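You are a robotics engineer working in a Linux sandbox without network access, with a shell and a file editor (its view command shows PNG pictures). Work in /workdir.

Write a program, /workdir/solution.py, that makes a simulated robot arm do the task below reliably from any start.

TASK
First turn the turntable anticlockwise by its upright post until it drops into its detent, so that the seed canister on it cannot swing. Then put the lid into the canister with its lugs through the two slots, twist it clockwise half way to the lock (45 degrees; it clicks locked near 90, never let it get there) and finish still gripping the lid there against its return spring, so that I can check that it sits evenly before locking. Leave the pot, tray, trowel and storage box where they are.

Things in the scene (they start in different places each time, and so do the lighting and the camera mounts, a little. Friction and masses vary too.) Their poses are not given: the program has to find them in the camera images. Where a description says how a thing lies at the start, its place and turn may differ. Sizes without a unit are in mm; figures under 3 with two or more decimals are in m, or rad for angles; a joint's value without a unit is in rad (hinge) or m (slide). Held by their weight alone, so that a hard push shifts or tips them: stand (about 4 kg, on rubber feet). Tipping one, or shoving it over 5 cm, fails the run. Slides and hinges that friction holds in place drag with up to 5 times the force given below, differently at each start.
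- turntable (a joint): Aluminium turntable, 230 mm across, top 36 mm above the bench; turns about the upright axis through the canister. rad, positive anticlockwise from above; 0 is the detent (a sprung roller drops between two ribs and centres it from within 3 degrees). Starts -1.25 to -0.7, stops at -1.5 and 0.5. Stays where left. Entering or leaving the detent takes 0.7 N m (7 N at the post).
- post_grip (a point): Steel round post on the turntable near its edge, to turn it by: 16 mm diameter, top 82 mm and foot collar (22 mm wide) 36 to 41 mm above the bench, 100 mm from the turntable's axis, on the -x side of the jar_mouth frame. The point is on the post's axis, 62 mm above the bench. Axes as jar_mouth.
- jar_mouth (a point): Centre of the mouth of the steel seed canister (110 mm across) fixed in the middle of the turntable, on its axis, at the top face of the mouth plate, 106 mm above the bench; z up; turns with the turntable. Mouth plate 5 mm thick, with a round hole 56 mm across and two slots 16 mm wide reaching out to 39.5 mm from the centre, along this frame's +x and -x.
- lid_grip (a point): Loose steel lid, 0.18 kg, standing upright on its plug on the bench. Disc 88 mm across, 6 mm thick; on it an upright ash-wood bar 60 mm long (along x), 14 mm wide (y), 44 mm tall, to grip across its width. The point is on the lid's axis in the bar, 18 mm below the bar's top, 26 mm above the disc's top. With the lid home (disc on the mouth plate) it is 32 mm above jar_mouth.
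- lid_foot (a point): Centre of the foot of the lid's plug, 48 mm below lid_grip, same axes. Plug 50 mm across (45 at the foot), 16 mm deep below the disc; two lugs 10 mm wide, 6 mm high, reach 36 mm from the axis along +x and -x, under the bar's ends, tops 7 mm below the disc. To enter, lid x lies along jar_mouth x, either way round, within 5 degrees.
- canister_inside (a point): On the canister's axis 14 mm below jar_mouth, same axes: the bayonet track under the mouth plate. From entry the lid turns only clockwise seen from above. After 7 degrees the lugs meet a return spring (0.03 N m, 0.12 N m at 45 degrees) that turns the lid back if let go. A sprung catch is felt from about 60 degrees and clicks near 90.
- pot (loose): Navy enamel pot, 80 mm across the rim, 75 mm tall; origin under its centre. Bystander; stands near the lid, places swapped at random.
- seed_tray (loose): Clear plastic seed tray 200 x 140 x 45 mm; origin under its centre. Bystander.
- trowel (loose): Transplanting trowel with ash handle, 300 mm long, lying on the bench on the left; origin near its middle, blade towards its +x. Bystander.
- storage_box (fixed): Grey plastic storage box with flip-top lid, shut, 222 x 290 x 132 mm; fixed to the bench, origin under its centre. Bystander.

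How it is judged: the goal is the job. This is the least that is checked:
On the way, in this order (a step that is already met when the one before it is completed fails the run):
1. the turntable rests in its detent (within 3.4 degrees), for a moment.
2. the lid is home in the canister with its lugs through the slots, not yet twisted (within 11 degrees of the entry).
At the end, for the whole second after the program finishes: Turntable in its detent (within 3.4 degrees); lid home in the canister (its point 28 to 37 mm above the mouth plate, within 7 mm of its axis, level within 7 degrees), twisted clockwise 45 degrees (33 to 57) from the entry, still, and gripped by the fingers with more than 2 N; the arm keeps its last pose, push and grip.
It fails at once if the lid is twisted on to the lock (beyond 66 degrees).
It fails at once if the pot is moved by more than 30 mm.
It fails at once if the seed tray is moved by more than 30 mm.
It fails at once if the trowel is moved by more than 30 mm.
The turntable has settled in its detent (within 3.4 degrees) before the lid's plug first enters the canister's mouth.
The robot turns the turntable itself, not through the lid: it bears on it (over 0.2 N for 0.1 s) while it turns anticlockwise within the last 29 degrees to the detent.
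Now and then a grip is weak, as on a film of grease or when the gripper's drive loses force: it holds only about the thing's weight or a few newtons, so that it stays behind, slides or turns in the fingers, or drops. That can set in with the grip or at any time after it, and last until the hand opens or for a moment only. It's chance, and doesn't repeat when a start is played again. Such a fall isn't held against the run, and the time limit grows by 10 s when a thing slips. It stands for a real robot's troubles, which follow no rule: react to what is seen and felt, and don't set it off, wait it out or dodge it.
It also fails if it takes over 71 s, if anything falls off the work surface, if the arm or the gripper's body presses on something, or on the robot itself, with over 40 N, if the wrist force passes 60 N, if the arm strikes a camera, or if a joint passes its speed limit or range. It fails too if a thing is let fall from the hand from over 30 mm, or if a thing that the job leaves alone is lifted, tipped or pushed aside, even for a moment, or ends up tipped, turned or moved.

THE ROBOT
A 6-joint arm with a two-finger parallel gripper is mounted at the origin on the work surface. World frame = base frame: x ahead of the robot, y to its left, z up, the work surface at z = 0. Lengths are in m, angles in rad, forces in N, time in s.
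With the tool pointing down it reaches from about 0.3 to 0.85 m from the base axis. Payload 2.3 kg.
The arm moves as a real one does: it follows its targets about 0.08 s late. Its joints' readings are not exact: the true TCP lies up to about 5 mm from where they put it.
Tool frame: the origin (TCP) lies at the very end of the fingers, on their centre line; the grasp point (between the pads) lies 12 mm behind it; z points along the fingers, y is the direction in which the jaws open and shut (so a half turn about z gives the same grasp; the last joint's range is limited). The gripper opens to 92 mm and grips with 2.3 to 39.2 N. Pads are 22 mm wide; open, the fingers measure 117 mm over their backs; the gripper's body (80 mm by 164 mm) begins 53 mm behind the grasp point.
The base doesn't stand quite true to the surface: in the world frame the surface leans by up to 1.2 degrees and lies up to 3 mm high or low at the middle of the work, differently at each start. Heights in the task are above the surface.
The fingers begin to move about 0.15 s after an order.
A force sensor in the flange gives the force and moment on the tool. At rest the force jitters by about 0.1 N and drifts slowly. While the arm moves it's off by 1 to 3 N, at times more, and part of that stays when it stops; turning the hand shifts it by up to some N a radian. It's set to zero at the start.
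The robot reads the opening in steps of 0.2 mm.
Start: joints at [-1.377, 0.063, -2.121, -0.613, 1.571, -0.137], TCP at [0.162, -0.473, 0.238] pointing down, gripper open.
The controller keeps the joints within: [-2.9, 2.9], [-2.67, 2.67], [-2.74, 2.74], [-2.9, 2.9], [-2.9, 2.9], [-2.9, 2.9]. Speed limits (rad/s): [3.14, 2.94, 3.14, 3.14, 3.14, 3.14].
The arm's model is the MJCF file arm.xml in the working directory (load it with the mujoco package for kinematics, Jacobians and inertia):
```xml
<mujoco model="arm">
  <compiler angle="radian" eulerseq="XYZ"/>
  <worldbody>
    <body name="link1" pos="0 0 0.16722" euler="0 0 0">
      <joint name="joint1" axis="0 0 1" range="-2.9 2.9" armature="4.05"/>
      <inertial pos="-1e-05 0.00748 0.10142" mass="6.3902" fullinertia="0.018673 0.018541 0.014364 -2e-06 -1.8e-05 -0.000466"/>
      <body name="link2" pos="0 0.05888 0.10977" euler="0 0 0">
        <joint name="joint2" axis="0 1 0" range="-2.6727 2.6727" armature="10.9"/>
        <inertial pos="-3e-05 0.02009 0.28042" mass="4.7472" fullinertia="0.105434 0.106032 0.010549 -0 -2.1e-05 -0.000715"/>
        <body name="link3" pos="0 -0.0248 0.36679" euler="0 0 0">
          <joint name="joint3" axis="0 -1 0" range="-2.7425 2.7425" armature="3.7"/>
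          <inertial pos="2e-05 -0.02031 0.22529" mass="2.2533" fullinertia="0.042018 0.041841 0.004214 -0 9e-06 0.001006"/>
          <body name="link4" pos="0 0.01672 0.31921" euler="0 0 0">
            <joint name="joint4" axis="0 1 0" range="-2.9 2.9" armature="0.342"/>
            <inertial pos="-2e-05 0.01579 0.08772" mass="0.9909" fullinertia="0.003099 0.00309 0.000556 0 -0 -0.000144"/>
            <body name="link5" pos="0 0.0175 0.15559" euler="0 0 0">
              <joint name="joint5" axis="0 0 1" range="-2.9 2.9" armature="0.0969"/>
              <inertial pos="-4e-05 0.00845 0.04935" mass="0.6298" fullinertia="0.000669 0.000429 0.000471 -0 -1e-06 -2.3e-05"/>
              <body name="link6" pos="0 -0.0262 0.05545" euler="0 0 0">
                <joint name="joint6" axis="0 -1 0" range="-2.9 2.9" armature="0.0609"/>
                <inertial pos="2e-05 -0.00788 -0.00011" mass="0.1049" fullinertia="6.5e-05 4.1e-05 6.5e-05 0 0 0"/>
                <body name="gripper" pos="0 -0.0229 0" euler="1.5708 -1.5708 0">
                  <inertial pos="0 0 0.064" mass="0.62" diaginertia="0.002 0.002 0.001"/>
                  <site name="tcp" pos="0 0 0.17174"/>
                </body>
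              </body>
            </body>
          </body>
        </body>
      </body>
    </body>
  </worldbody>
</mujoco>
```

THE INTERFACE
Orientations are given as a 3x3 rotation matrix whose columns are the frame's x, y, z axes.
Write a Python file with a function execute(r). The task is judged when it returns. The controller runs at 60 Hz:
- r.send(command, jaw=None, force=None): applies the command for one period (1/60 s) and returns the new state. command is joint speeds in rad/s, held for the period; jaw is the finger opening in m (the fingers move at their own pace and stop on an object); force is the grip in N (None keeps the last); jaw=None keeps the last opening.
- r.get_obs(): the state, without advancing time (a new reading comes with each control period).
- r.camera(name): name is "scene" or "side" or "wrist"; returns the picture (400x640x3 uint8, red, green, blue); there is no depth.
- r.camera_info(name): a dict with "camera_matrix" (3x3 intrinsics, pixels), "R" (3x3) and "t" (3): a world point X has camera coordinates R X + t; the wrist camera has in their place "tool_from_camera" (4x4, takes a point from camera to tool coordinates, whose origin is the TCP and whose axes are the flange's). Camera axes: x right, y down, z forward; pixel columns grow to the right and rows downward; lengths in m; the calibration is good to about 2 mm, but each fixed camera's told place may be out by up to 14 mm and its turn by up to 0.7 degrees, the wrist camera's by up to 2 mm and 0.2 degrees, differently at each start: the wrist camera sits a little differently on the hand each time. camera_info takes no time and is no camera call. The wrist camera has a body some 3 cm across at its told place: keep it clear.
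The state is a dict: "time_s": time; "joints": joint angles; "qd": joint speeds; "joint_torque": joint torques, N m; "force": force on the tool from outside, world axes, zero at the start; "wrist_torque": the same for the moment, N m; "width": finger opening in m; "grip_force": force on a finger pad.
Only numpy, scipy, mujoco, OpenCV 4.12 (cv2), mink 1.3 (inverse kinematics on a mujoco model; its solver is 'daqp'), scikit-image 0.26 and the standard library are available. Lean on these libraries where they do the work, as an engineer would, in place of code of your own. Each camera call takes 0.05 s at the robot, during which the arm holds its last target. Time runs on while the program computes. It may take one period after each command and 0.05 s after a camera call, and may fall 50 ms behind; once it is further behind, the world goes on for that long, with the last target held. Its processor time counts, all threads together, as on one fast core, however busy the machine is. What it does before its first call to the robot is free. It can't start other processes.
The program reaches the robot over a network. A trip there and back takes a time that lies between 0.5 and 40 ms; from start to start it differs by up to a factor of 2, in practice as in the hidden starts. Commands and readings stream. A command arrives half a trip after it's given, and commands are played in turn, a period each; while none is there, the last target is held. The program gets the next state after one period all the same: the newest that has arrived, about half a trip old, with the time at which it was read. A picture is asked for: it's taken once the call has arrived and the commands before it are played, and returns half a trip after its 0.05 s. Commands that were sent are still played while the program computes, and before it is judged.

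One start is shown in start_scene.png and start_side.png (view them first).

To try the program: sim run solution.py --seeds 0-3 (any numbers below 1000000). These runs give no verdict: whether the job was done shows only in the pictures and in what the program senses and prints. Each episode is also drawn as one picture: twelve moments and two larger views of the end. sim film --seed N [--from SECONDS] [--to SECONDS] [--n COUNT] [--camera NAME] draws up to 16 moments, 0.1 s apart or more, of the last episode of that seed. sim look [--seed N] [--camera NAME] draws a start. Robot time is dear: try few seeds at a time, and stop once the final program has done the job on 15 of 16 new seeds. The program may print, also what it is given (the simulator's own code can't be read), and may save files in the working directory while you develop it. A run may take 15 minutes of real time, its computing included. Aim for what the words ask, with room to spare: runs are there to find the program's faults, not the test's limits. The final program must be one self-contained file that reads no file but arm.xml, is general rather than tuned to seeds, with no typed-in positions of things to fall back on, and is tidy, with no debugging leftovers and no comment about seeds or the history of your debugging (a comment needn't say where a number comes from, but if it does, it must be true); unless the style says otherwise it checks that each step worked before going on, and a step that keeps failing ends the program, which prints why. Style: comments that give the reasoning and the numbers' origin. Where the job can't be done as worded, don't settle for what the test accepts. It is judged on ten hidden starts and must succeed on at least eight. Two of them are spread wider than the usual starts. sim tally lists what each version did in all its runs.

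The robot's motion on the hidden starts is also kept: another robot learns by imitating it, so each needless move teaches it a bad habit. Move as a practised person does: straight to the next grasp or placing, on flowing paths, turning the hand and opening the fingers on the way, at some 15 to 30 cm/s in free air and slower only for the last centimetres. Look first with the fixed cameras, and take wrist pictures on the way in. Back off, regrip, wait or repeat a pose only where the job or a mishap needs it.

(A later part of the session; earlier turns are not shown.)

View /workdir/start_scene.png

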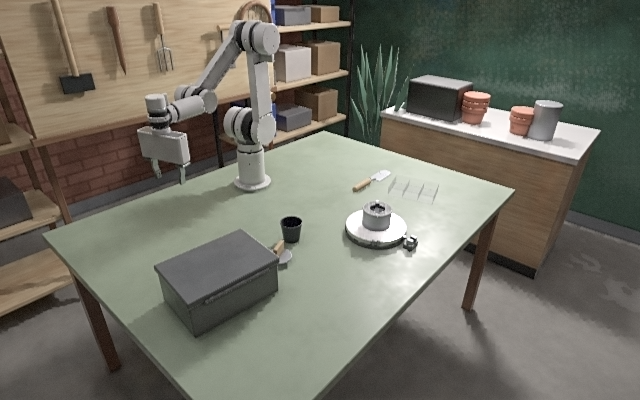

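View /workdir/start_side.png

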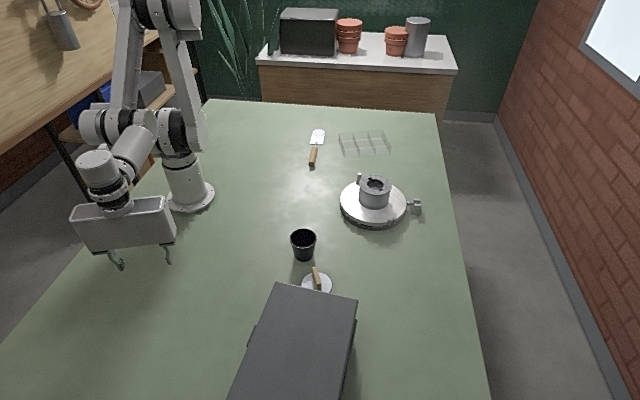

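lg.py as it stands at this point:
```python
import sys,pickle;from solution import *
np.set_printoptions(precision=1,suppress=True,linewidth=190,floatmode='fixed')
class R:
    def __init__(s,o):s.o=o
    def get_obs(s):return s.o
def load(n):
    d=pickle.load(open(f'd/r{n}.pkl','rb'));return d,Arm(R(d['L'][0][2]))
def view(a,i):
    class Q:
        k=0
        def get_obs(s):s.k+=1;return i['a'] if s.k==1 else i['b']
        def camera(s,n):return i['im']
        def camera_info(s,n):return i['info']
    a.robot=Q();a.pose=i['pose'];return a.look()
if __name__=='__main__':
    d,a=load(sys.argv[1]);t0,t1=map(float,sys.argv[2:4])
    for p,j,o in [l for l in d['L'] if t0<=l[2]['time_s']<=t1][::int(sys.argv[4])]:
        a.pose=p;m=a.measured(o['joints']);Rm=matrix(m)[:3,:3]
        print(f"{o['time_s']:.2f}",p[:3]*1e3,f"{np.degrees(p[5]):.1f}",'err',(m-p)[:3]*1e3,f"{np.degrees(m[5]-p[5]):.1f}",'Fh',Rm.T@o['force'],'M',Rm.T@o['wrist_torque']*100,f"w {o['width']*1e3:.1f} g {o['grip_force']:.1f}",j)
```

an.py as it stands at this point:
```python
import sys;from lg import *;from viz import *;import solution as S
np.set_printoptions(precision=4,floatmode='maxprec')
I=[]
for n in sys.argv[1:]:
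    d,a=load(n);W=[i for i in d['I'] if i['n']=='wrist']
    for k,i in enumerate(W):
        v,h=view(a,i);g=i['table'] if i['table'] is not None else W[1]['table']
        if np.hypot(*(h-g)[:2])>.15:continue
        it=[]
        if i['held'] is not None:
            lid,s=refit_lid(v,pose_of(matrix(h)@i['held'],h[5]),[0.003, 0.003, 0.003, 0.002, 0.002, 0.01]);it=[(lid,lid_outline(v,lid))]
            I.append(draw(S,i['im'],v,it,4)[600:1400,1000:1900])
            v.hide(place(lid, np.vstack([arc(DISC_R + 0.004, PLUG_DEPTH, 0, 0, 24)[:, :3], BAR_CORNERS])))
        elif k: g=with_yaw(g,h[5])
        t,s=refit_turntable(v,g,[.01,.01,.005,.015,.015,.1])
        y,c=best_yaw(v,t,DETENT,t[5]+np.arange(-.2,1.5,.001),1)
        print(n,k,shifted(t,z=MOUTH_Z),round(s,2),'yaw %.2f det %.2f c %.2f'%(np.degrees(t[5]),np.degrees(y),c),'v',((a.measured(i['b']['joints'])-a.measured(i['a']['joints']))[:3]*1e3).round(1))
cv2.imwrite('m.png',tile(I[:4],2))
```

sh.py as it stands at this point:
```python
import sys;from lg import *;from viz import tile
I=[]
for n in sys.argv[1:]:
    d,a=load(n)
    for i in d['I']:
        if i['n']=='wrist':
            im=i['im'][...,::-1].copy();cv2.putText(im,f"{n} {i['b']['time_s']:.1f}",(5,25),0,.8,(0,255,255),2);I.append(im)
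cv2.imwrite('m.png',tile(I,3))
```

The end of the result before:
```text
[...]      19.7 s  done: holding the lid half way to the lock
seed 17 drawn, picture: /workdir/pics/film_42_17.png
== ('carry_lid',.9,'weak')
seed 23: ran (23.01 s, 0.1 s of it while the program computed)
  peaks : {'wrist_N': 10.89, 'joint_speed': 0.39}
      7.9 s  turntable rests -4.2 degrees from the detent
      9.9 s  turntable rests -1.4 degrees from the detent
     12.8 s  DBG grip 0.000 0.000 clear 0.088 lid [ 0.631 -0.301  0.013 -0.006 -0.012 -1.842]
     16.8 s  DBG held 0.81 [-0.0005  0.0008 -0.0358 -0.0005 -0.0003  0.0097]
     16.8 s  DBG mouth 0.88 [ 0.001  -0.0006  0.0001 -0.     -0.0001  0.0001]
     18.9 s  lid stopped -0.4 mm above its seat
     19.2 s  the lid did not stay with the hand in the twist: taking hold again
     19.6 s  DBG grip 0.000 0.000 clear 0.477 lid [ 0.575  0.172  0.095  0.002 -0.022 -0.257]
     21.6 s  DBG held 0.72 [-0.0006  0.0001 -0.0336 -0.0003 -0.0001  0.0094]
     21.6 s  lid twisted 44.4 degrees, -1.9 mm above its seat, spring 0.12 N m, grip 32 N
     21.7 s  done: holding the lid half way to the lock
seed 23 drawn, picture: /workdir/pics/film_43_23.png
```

```bash
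cd /workdir; python3 lg.py 23 5.0 7.2 3; python3 an.py 23; python3 lg.py 21 18.8 19.8 4; python3 lg.py 20 13.1 14.3 3; python3 sh.py 20 21
```

View /workdir/m.png

```text
5.01 [536.9 269.6  63.1] -67.0 err [0.4 0.2 0.3] -0.0 Fh [-0.9  0.3  0.5] M [0.4 0.9 2.0] w 24.5 g 0.0 0.0
5.06 [536.9 269.6  63.1] -67.0 err [0.6 0.3 0.8] -0.0 Fh [-0.7 -2.0  1.3] M [-47.6   2.6   2.4] w 18.1 g 1.6 0.0
5.11 [536.8 269.5  63.1] -66.9 err [0.6 0.3 0.9] -0.1 Fh [-1.8  1.2 -4.1] M [23.5 17.3 -0.5] w 15.7 g 12.0 0.0
5.16 [535.8 269.2  63.0] -66.3 err [1.5 0.7 1.0] -0.6 Fh [-1.6  1.4 -4.4] M [24.3 23.7 -0.7] w 15.7 g 12.0 0.0
5.21 [534.0 268.4  62.8] -65.2 err [3.3 1.4 1.1] -1.5 Fh [-1.6  2.6 -4.0] M [40.2 23.3 -4.3] w 15.7 g 12.0 0.0
5.26 [531.3 267.1  62.7] -63.5 err [5.5 2.5 1.2] -2.6 Fh [-1.3  2.4 -3.1] M [ 34.7  16.1 -11.4] w 15.7 g 12.0 0.0
5.31 [527.8 265.2  62.6] -61.2 err [7.7 3.8 1.3] -3.7 Fh [-1.8  2.5 -1.1] M [ 30.5  18.8 -13.2] w 15.7 g 12.0 0.0
5.36 [523.4 262.7  62.6] -58.3 err [9.6 5.1 1.3] -4.8 Fh [-2.6  2.7 -0.3] M [ 32.1  28.2 -14.9] w 15.7 g 12.0 0.0
5.41 [518.8 259.7  62.5] -55.1 err [10.7  6.3  1.3] -5.6 Fh [-1.5  2.7 -0.5] M [ 36.1  26.1 -12.2] w 15.7 g 12.0 0.0
5.46 [514.4 256.5  62.5] -52.0 err [10.7  7.1  1.4] -5.9 Fh [-1.9  3.3 -1.0] M [37.9 21.8 -7.7] w 15.7 g 12.0 0.0
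5.51 [510.1 253.0  62.4] -48.8 err [10.2  7.6  1.4] -6.0 Fh [-2.5  2.9 -0.8] M [41.5 10.0 -3.9] w 15.7 g 12.0 0.0
5.56 [506.1 249.2  62.4] -45.7 err [9.5 7.9 1.4] -6.1 Fh [-1.3  3.4 -0.9] M [47.3 -0.1  0.6] w 15.7 g 12.0 0.0
5.61 [502.2 245.3  62.3] -42.5 err [8.9 8.2 1.4] -6.1 Fh [-1.7  3.5 -2.0] M [53.2 -1.6  4.2] w 15.7 g 12.0 0.0
5.66 [498.6 241.1  62.3] -39.4 err [8.4 8.6 1.5] -6.1 Fh [-2.3  3.3 -1.7] M [54.6  2.9  4.2] w 15.7 g 12.0 0.0
5.71 [495.2 236.8  62.2] -36.2 err [8.0 9.0 1.5] -6.1 Fh [-3.5  4.3 -0.5] M [55.3  4.7  6.2] w 15.7 g 12.0 0.0
5.76 [492.0 232.3  62.2] -33.1 err [7.6 9.5 1.5] -6.1 Fh [-3.4  4.6  0.3] M [55.2  7.6  5.4] w 15.7 g 12.0 0.0
5.81 [489.3 227.8  62.2] -30.1 err [7.0 9.6 1.5] -5.9 Fh [-3.3  4.1 -0.4] M [54.6  6.9  5.3] w 15.7 g 12.0 0.0
5.86 [487.2 224.1  62.2] -27.7 err [5.9 8.9 1.5] -5.2 Fh [-2.5  4.5  0.9] M [55.0  4.9  6.9] w 15.7 g 12.0 0.0
5.91 [485.8 221.3  62.2] -25.9 err [4.6 7.3 1.5] -4.2 Fh [-1.7  4.2  1.0] M [ 56.3 -14.1  11.4] w 15.7 g 12.0 0.0
5.96 [484.8 219.4  62.2] -24.7 err [3.3 5.3 1.5] -3.1 Fh [-1.7  4.9  0.3] M [ 61.0 -27.3  16.0] w 15.7 g 12.0 0.0
6.01 [484.2 218.0  62.2] -23.8 err [2.4 3.7 1.5] -2.2 Fh [-2.4  4.7  0.3] M [ 64.3 -21.5  18.8] w 15.7 g 12.0 0.0
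6.06 [483.6 216.7  62.2] -22.9 err [2.1 3.1 1.5] -1.9 Fh [-2.8  5.3 -0.2] M [ 66.1 -12.9  19.2] w 15.7 g 12.0 0.0
6.11 [483.0 215.3  62.1] -22.1 err [2.2 3.5 1.6] -1.7 Fh [ 0.5 11.2 -6.7] M [167.2 -61.6   9.7] w 15.7 g 12.0 0.0
6.16 [482.5 213.9  62.0] -21.2 err [2.3 4.1 1.7] -1.7 Fh [-2.0 11.0 -3.9] M [167.9 -19.2  -0.3] w 15.7 g 12.0 0.0
6.21 [481.9 212.5  61.9] -20.4 err [2.5 4.5 1.8] -1.6 Fh [-2.0 11.9 -3.6] M [173.6 -17.2  -2.1] w 15.7 g 12.0 0.0
6.26 [481.4 211.1  61.8] -19.5 err [2.6 4.8 1.9] -1.6 Fh [-2.2 12.0 -3.0] M [176.0 -18.8  -1.2] w 15.7 g 12.0 0.0
6.31 [480.9 209.6  61.8] -18.6 err [2.6 4.9 1.9] -1.6 Fh [-1.7 12.5 -2.6] M [182.0 -23.8  -1.0] w 15.7 g 12.0 0.0
6.36 [480.4 208.2  61.7] -17.8 err [2.6 5.0 2.0] -1.6 Fh [-1.2 12.3 -1.9] M [183.5 -20.1  -1.7] w 15.7 g 12.0 0.0
6.41 [479.9 206.8  61.7] -16.9 err [2.6 5.1 2.0] -1.6 Fh [-2.0 12.5 -1.5] M [186.1 -18.7  -1.3] w 15.7 g 12.0 0.0
6.46 [479.5 205.3  61.7] -16.1 err [2.5 5.2 2.0] -1.6 Fh [-1.9 12.3 -1.8] M [184.2 -17.0  -0.6] w 15.7 g 12.0 0.0
6.51 [479.3 204.7  61.6] -15.7 err [2.3 4.5 2.1] -1.1 Fh [-2.9 13.0 -0.8] M [185.0  -9.3  -0.7] w 15.7 g 12.0 0.0
6.56 [479.3 204.7  61.6] -15.7 err [1.8 3.1 2.0] -0.4 Fh [-4.8 10.6  2.0] M [151.0  24.4   2.7] w 15.7 g 12.0 0.0
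6.61 [479.3 204.7  61.6] -15.7 err [1.4 2.3 2.0] -0.1 Fh [-3.4  9.4  1.7] M [135.7   0.9   6.8] w 15.7 g 12.0 0.042
6.66 [479.3 204.7  61.6] -15.7 err [1.3 2.0 2.0] 0.0 Fh [-4.1  9.6  1.4] M [132.6  13.5   7.8] w 15.7 g 12.0 0.042
6.71 [479.3 204.7  61.6] -15.7 err [1.3 2.0 2.0] 0.1 Fh [-4.7  8.9  2.0] M [121.8  23.4   7.1] w 15.7 g 12.0 0.042
6.76 [479.3 204.7  61.6] -15.7 err [1.3 2.0 2.0] 0.1 Fh [-4.2  8.7  0.9] M [119.3   6.2  10.0] w 15.9 g 5.0 0.042
6.81 [479.3 204.7  61.6] -15.7 err [1.5 0.9 1.9] 0.1 Fh [-3.1  1.9  0.4] M [-1.5 -2.4 12.9] w 19.2 g 0.0 0.042
6.94 [479.3 204.7  61.7] -15.7 err [1.4 0.1 1.6] 0.0 Fh [-3.3  2.1 -0.2] M [ 1.8 -0.8 13.0] w 35.1 g 0.0 0.042
6.99 [479.3 204.7  63.0] -15.7 err [1.3 0.0 0.3] -0.0 Fh [-3.3  2.5 -0.0] M [ 0.3 -0.9 13.0] w 39.6 g 0.0 0.042
7.04 [479.2 204.7  65.7] -15.7 err [ 1.0 -0.1 -2.8] -0.0 Fh [-3.3  2.5 -0.2] M [ 0.9 -1.1 11.7] w 41.1 g 0.0 0.042
7.09 [479.3 204.8  69.9] -15.7 err [ 0.3 -0.3 -7.1] -0.0 Fh [-3.4  2.1 -0.1] M [ 2.5 -0.6 11.9] w 41.8 g 0.0 0.042
7.14 [479.4 204.7  75.6] -15.7 err [ -0.6  -0.5 -11.5] -0.0 Fh [-3.0  2.3 -0.4] M [ 2.5 -0.3 11.8] w 42.0 g 0.0 0.042
7.19 [479.7 204.7  82.7] -15.7 err [ -1.5  -0.6 -15.2] -0.0 Fh [-3.7  2.6 -0.5] M [ 0.0 -1.3 12.2] w 42.0 g 0.0 0.042
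23 0 [ 0.5753  0.178   0.1116 -0.0094 -0.0158 -1.1686] 0.98 yaw -66.95 det -15.96 c 0.33 v [ 3.6  5.6 -0.2]
23 1 [ 0.5731  0.1732  0.1105 -0.0098 -0.0105 -0.3295] 0.76 yaw -18.88 det 63.69 c 0.00 v [-0.1 -0.4 -0.2]
23 2 [ 0.572   0.1733  0.1106 -0.0074 -0.0172 -0.3511] 0.92 yaw -20.11 det 35.06 c 0.00 v [ 1.5 -0.7  0.6]
23 3 [ 0.5725  0.1727  0.1108 -0.0064 -0.0154 -0.3041] 0.83 yaw -17.42 det 66.63 c 0.00 v [ 0.1 -0.3  0. ]
23 5 [ 0.5739  0.1713  0.1134 -0.0129 -0.0127 -0.2861] 0.92 yaw -16.39 det -13.19 c 0.25 v [-1.   6.  -0.8]
23 6 [ 0.5723  0.1727  0.1112 -0.0012 -0.0181 -0.3036] 0.94 yaw -17.40 det -12.47 c 0.04 v [-0.3 -0.1 -0.3]
23 7 [ 0.5735  0.1724  0.1107  0.0021 -0.0117 -0.3036] 0.94 yaw -17.40 det -13.10 c 0.20 v [-0.  0. -0.]
18.80 [561.2  43.6 137.4] -16.3 err [ 0.4 -0.0  1.8] -0.0 Fh [-0.7  0.3 -1.7] M [ 2.4 -1.4  0.1] w 13.9 g 31.8 0.0
18.87 [561.2  43.6 136.8] -16.3 err [ 0.4 -0.0  1.8] -0.0 Fh [-0.8  0.1 -1.8] M [ 2.8 -1.2  1.1] w 13.9 g 31.8 0.0
18.93 [561.2  43.6 136.1] -16.3 err [ 0.3 -0.0  1.7] -0.0 Fh [-0.3  0.0 -2.0] M [ 3.6 -2.3  2.4] w 13.9 g 31.8 0.0
19.00 [561.2  43.6 135.6] -16.4 err [ 0.6 -0.0  1.8] 0.0 Fh [-1.3  0.0  3.3] M [-16.1  13.7  -2.3] w 13.9 g 31.8 0.0
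19.07 [561.2  43.6 135.6] -16.3 err [ 1.1 -0.0  1.7] -0.0 Fh [-1.5 -0.0  3.8] M [-17.7  15.9  -4.0] w 13.9 g 31.8 0.0
19.13 [561.2  43.6 135.7] -16.3 err [ 1.2 -0.0  1.5] -0.0 Fh [-2.2  0.5  6.7] M [-22.5  27.4  -3.6] w 13.9 g 31.9 0.0
19.20 [561.2  43.6 135.9] -16.3 err [ 1.2 -0.0  1.3] -0.0 Fh [-1.8  0.5  6.3] M [-22.6  25.4  -3.2] w 13.9 g 31.9 0.0
19.27 [561.2  43.6 136.0] -16.3 err [ 1.2 -0.0  1.2] -0.0 Fh [-1.9  0.2  6.4] M [-23.8  26.9  -3.7] w 13.9 g 31.9 0.0
19.33 [561.2  43.6 136.0] -16.3 err [ 1.2 -0.0  1.2] -0.0 Fh [-2.0  0.4  6.2] M [-23.9  24.6  -3.1] w 13.9 g 31.9 0.042
19.40 [561.2  43.6 136.0] -16.3 err [ 1.2 -0.0  1.2] -0.0 Fh [-2.0  0.3  6.3] M [-22.6  26.7  -3.7] w 13.9 g 31.9 0.042
19.47 [561.2  43.6 136.0] -16.3 err [ 1.2 -0.0  1.2] -0.0 Fh [-1.7  0.5  6.3] M [-22.2  25.5  -4.6] w 13.9 g 31.9 0.042
19.53 [561.2  43.6 136.0] -16.3 err [ 1.0 -0.0  1.0] -0.0 Fh [-0.6  0.5  0.8] M [ 1.9 -0.8  0.5] w 16.8 g 0.0 0.042
19.60 [561.2  43.6 136.0] -16.3 err [ 0.7 -0.0  0.7] -0.0 Fh [-0.8  0.0  0.1] M [ 3.3 -1.0  0.6] w 23.9 g 0.0 0.042
19.75 [560.9  43.8 134.8] -16.4 err [ 0.8 -0.2  1.7] 0.1 Fh [-0.5  0.2  0.1] M [ 2.4 -1.0  1.5] w 40.0 g 0.0 0.042
13.15 [574.9  76.5 170.3] 1.2 err [ 0.3 -1.5  1.4] 0.1 Fh [-3.2 -2.8 -2.1] M [ 8.1  3.0 -3.8] w 13.9 g 31.9 0.0
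13.20 [575.3  80.4 170.3] 1.1 err [-0.1 -4.7  1.0] 0.1 Fh [-3.2 -3.7 -1.9] M [-2.6  3.0 -2.4] w 13.9 g 31.9 0.0
13.25 [575.9  85.7 170.2] 1.1 err [-0.8 -9.2  0.8] -0.0 Fh [-3.5 -4.5 -1.2] M [-9.8  5.4 -4.6] w 13.9 g 31.9 0.0
13.30 [576.6  92.5 170.2] 1.0 err [ -1.4 -13.1   0.7] -0.1 Fh [-3.1 -4.4 -2.0] M [-10.3   6.9  -4.0] w 13.9 g 31.9 0.0
13.35 [577.5 100.7 170.0] 0.9 err [ -1.7 -16.3   1.0] -0.1 Fh [-3.8 -4.1 -2.2] M [-8.1  5.2 -4.9] w 13.9 g 31.9 0.0
13.40 [578.5 110.4 169.7] 0.9 err [ -1.8 -18.9   1.4] -0.1 Fh [-3.8 -4.4 -2.0] M [-6.1  4.4 -4.0] w 13.9 g 31.9 0.017
13.45 [579.5 120.3 169.2] 0.8 err [ -1.7 -20.1   1.9] -0.0 Fh [-3.5 -4.8 -1.5] M [-6.0  4.1 -4.3] w 13.9 g 31.9 0.017
13.50 [580.4 128.8 168.5] 0.7 err [ -1.4 -18.7   2.3] 0.0 Fh [-3.1 -4.3 -1.4] M [-2.9  4.8 -4.7] w 13.9 g 31.9 0.017
13.55 [581.2 135.8 167.7] 0.6 err [ -1.0 -15.6   2.7] 0.1 Fh [-3.4 -2.7 -1.4] M [ 2.8  7.4 -5.8] w 14.1 g 6.6 0.017
13.60 [581.8 141.3 166.7] 0.6 err [ -0.4 -12.1   3.2] 0.1 Fh [-3.3 -3.2  0.3] M [ 2.8  3.4 -3.9] w 15.9 g 0.0 0.017
13.65 [582.2 145.3 165.6] 0.5 err [ 0.1 -8.5  3.6] 0.2 Fh [-3.2 -2.8  0.3] M [ 2.0  3.1 -4.4] w 16.6 g 0.0 0.017
13.70 [582.4 147.8 164.4] 0.5 err [ 0.4 -5.3  3.6] 0.2 Fh [-2.8 -2.8 -0.0] M [ 5.7  5.1 -4.0] w 16.8 g 0.1 0.0
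13.75 [582.5 148.9 163.2] 0.5 err [ 0.2 -2.5  3.2] 0.2 Fh [-3.3 -2.6  0.9] M [11.0  4.4 -2.8] w 17.0 g 0.2 0.0
13.80 [582.5 149.0 161.6] 0.5 err [-0.0 -0.4  2.9] 0.1 Fh [-3.0 -2.8  0.3] M [11.7  3.1 -3.5] w 17.0 g 0.3 0.0
13.85 [582.5 149.0 159.1] 0.5 err [0.2 0.4 4.3] 0.1 Fh [-3.5 -2.2  0.1] M [13.0  6.2 -4.3] w 16.8 g 0.3 0.0
13.90 [582.5 149.0 156.5] 0.5 err [1.0 0.5 6.3] 0.0 Fh [-4.3 -2.4  5.7] M [25.5 26.1 -4.5] w 14.6 g 30.9 0.0
13.95 [582.5 149.0 154.5] 0.5 err [2.2 0.9 7.9] 0.0 Fh [-10.7   0.3  17.7] M [ 53.5 153.2 -11.2] w 14.6 g 32.4 0.0
14.00 [582.6 149.0 152.6] 0.5 err [3.3 1.6 9.4] 0.0 Fh [-18.7   2.1  33.0] M [ 81.3 326.1 -19.6] w 14.6 g 34.5 0.0
14.05 [582.6 149.0 150.6] 0.5 err [ 4.3  2.2 11.3] 0.0 Fh [-21.6   3.2  39.4] M [ 97.4 390.8 -21.0] w 14.8 g 35.3 0.0
14.10 [582.6 149.0 148.7] 0.5 err [ 5.1  3.0 13.0] 0.1 Fh [-25.2   5.3  46.3] M [129.8 451.1 -27.5] w 14.8 g 36.2 0.0
14.15 [582.6 149.0 151.2] 0.5 err [ 6.0  3.9 10.2] 0.1 Fh [-26.1   8.2  51.2] M [192.0 464.8 -22.0] w 15.0 g 35.9 0.0
14.20 [582.6 149.0 155.1] 0.5 err [6.3 4.7 5.9] 0.1 Fh [-24.9   8.9  52.1] M [214.5 436.1 -22.2] w 15.2 g 36.0 0.0
14.25 [582.6 149.0 160.6] 0.5 err [5.6 4.6 0.4] 0.2 Fh [-17.8   6.9  39.1] M [169.1 289.3 -12.9] w 15.2 g 34.3 0.0
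14.30 [582.6 149.0 166.7] 0.5 err [ 3.8  3.4 -5.3] 0.1 Fh [-2.6  2.5 14.7] M [ 97.8 -22.5  -5.3] w 15.0 g 30.4 0.0
```

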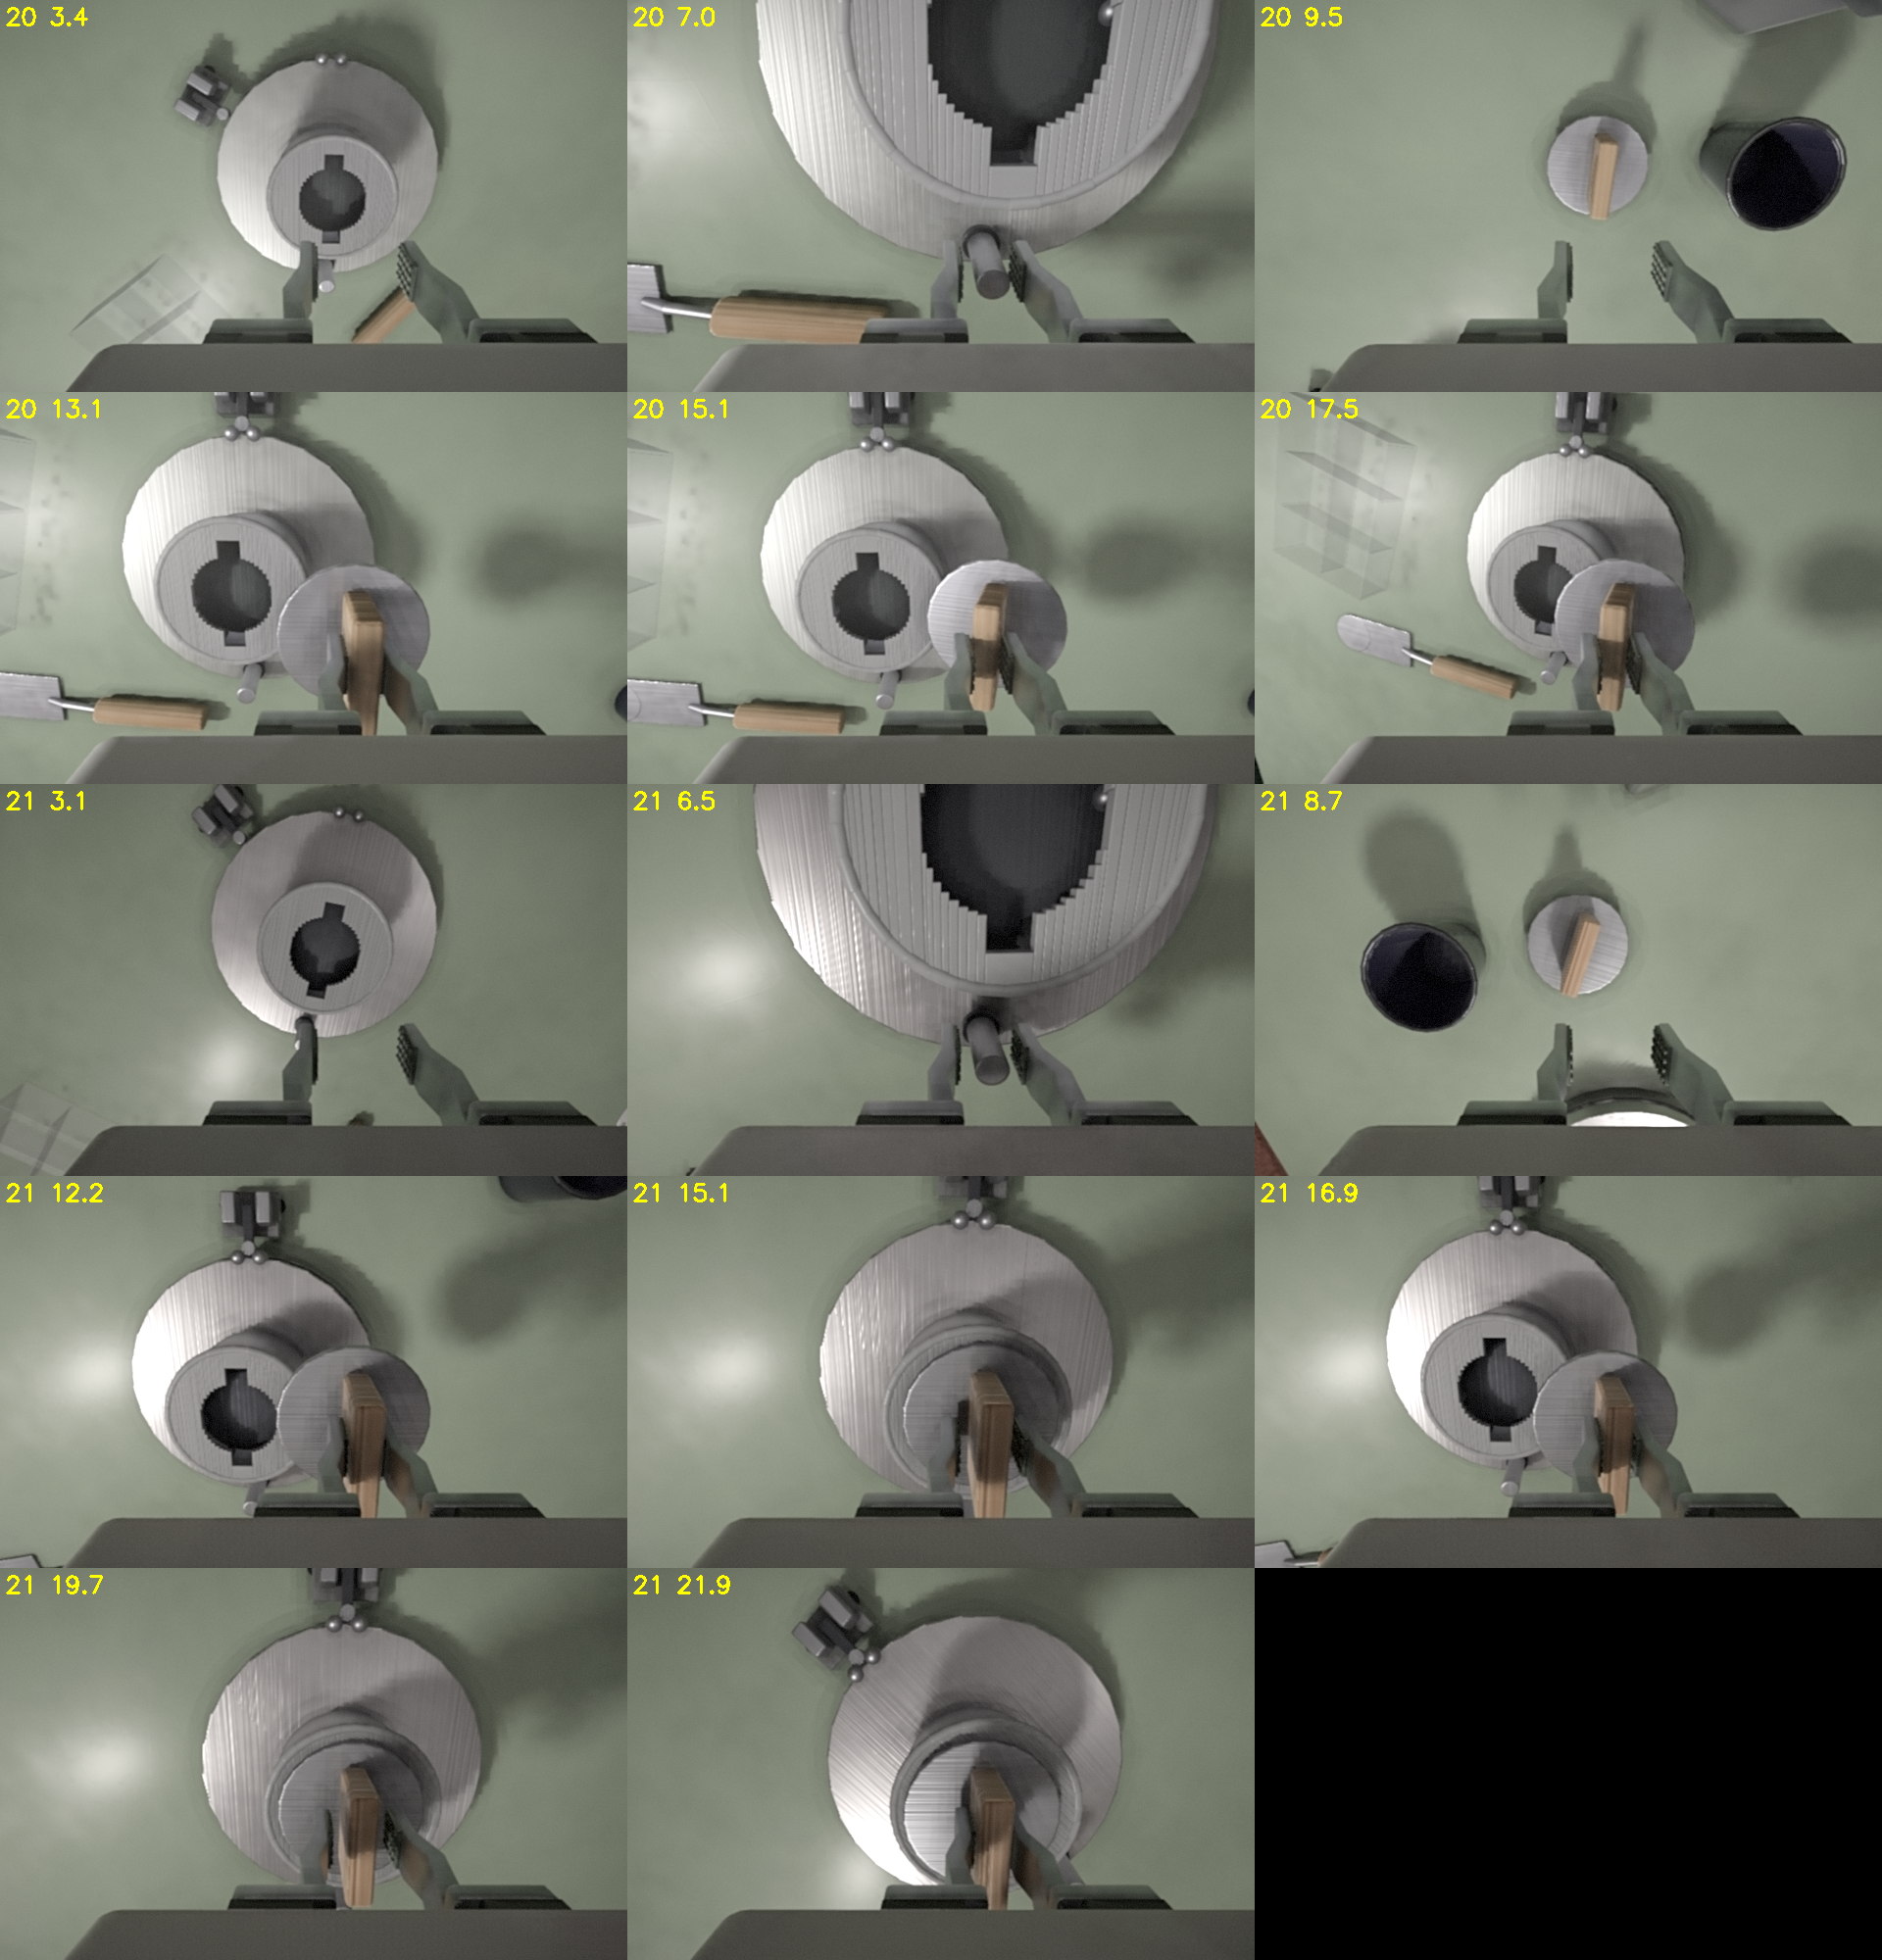

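```bash
cd /workdir; cat > fp.py <<'E'
import sys;from lg import *
for n in sys.argv[1:]:
    d,a=load(n);W=[i for i in d['I'] if i['n']=='wrist'];t=W[1]['table']
    v,h=view(a,W[0]);det=measure_detent(v,t)
    v,h=view(a,W[1]);t1,_=refit_turntable(v,with_yaw(t,h[5]),[*STAND_SPREAD,.1])
    v,h=view(a,W[-1]);t2,_=fit(v,lambda p:TURNTABLE[:90],W[-1]['table'],[*STAND_SPREAD,1e-4]);d2,c=best_yaw(v,t2,DETENT,t2[5]+np.arange(-.2,.2,.001),1)
    L=[l for l in d['L'] if W[0]['b']['time_s']<l[2]['time_s']<W[1]['b']['time_s'] and l[2]['grip_force']>2 and l[1]==0];A=[];F=[];Z=[]
    for p,j,o in L:
        a.pose=p;m=a.measured(o['joints']);r=(shifted(t,z=.059)-m);A.append(np.degrees(np.arctan2(r[1],r[0])-det));f=o['force']@matrix(p)[:3,:3];F.append(f[1]);Z.append(f[2])
    A=np.array(A);F=np.array(F);k=next(i for i in range(20,len(F)) if F[i]-F[i-4:i].min()>4);b=F[k-4:k].min()
    e=next((i for i in range(k,len(F)) if F[i]-b<3),-1)
    print(n,'jump %.1f drop %.1f end %.1f peak %.1f endF %.1f Fz %.1f'%(A[k],A[e],A[-1],F[k:].max()-b,F[-1]-b,Z[k+3]),'moved %.1f'%(np.hypot(*(t1-t)[:2])*1e3),'rest %.1f stand turn %.1f c %.2f'%(np.degrees(t1[5]-det),np.degrees(d2-det),c))
E
python3 fp.py 2 3 4 5 6 7 8 9 10 11 12 13 14 15 16 17 18 21 22 23
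```

```text
2 jump -7.2 drop -1.8 end 0.6 peak 9.1 endF -0.1 Fz -7.0 moved 2.6 rest 1.5 stand turn 0.6 c 0.16
3 jump -7.3 drop -4.5 end 1.3 peak 8.6 endF -3.4 Fz -6.4 moved 1.6 rest 1.2 stand turn 0.5 c 0.23
4 jump -7.3 drop -4.1 end 0.8 peak 9.0 endF -3.2 Fz -7.2 moved 1.1 rest 1.0 stand turn 0.5 c 0.19
5 jump -9.9 drop -6.9 end -1.4 peak 9.5 endF -3.2 Fz -7.7 moved 1.8 rest 1.0 stand turn 0.1 c 0.39
6 jump -9.2 drop -5.2 end -1.2 peak 9.9 endF -2.1 Fz -6.2 moved 1.1 rest 0.9 stand turn 0.0 c 0.29
7 jump -7.5 drop -3.5 end 1.1 peak 9.0 endF -2.1 Fz -7.6 moved 1.1 rest 0.9 stand turn 0.4 c 0.20
8 jump -7.1 drop -4.9 end 1.4 peak 8.0 endF -4.1 Fz -1.4 moved 1.6 rest 1.0 stand turn 0.6 c 0.24
9 jump -9.2 drop -6.4 end -0.7 peak 8.7 endF -2.7 Fz 1.8 moved 0.6 rest 0.4 stand turn -0.1 c 0.34
10 jump -7.8 drop -4.3 end 0.3 peak 8.5 endF -3.3 Fz -7.7 moved 1.7 rest 0.6 stand turn -0.0 c 0.19
11 jump -8.8 drop -3.2 end -1.5 peak 9.7 endF 1.2 Fz -6.7 moved 1.4 rest -1.1 stand turn 0.3 c 0.23
12 jump -9.0 drop -6.0 end -1.2 peak 9.4 endF -2.5 Fz -7.1 moved 1.4 rest 0.1 stand turn 0.1 c 0.39
13 jump -9.4 drop -6.4 end -1.2 peak 8.4 endF -3.4 Fz -3.3 moved 0.5 rest 0.6 stand turn 0.1 c 0.36
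14 jump -9.1 drop -6.4 end -1.1 peak 8.7 endF -3.5 Fz -2.5 moved 0.4 rest -0.4 stand turn -0.1 c 0.42
15 jump -7.2 drop -3.5 end 1.3 peak 8.5 endF -2.7 Fz -8.1 moved 1.8 rest 0.5 stand turn -0.1 c 0.40
16 jump -8.2 drop -4.2 end -0.6 peak 7.7 endF -1.7 Fz -6.5 moved 1.0 rest 1.0 stand turn 0.3 c 0.42
17 jump -9.3 drop -6.8 end -0.9 peak 7.8 endF -3.9 Fz -1.9 moved 1.8 rest 1.0 stand turn 0.0 c 0.16
18 jump -8.9 drop -4.6 end -0.2 peak 8.8 endF -2.2 Fz -7.6 moved 0.9 rest 0.5 stand turn -0.1 c 0.28
21 jump -9.4 drop -7.2 end -1.5 peak 9.2 endF -3.0 Fz -3.0 moved 1.7 rest 0.6 stand turn 0.1 c 0.26
Traceback (most recent call last):
  File "/workdir/fp.py", line 10, in <module>
    A=np.array(A);F=np.array(F);k=next(i for i in range(20,len(F)) if F[i]-F[i-4:i].min()>4);b=F[k-4:k].min()
                                  ~~~~^^^^^^^^^^^^^^^^^^^^^^^^^^^^^^^^^^^^^^^^^^^^^^^^^^^^^^
StopIteration
```

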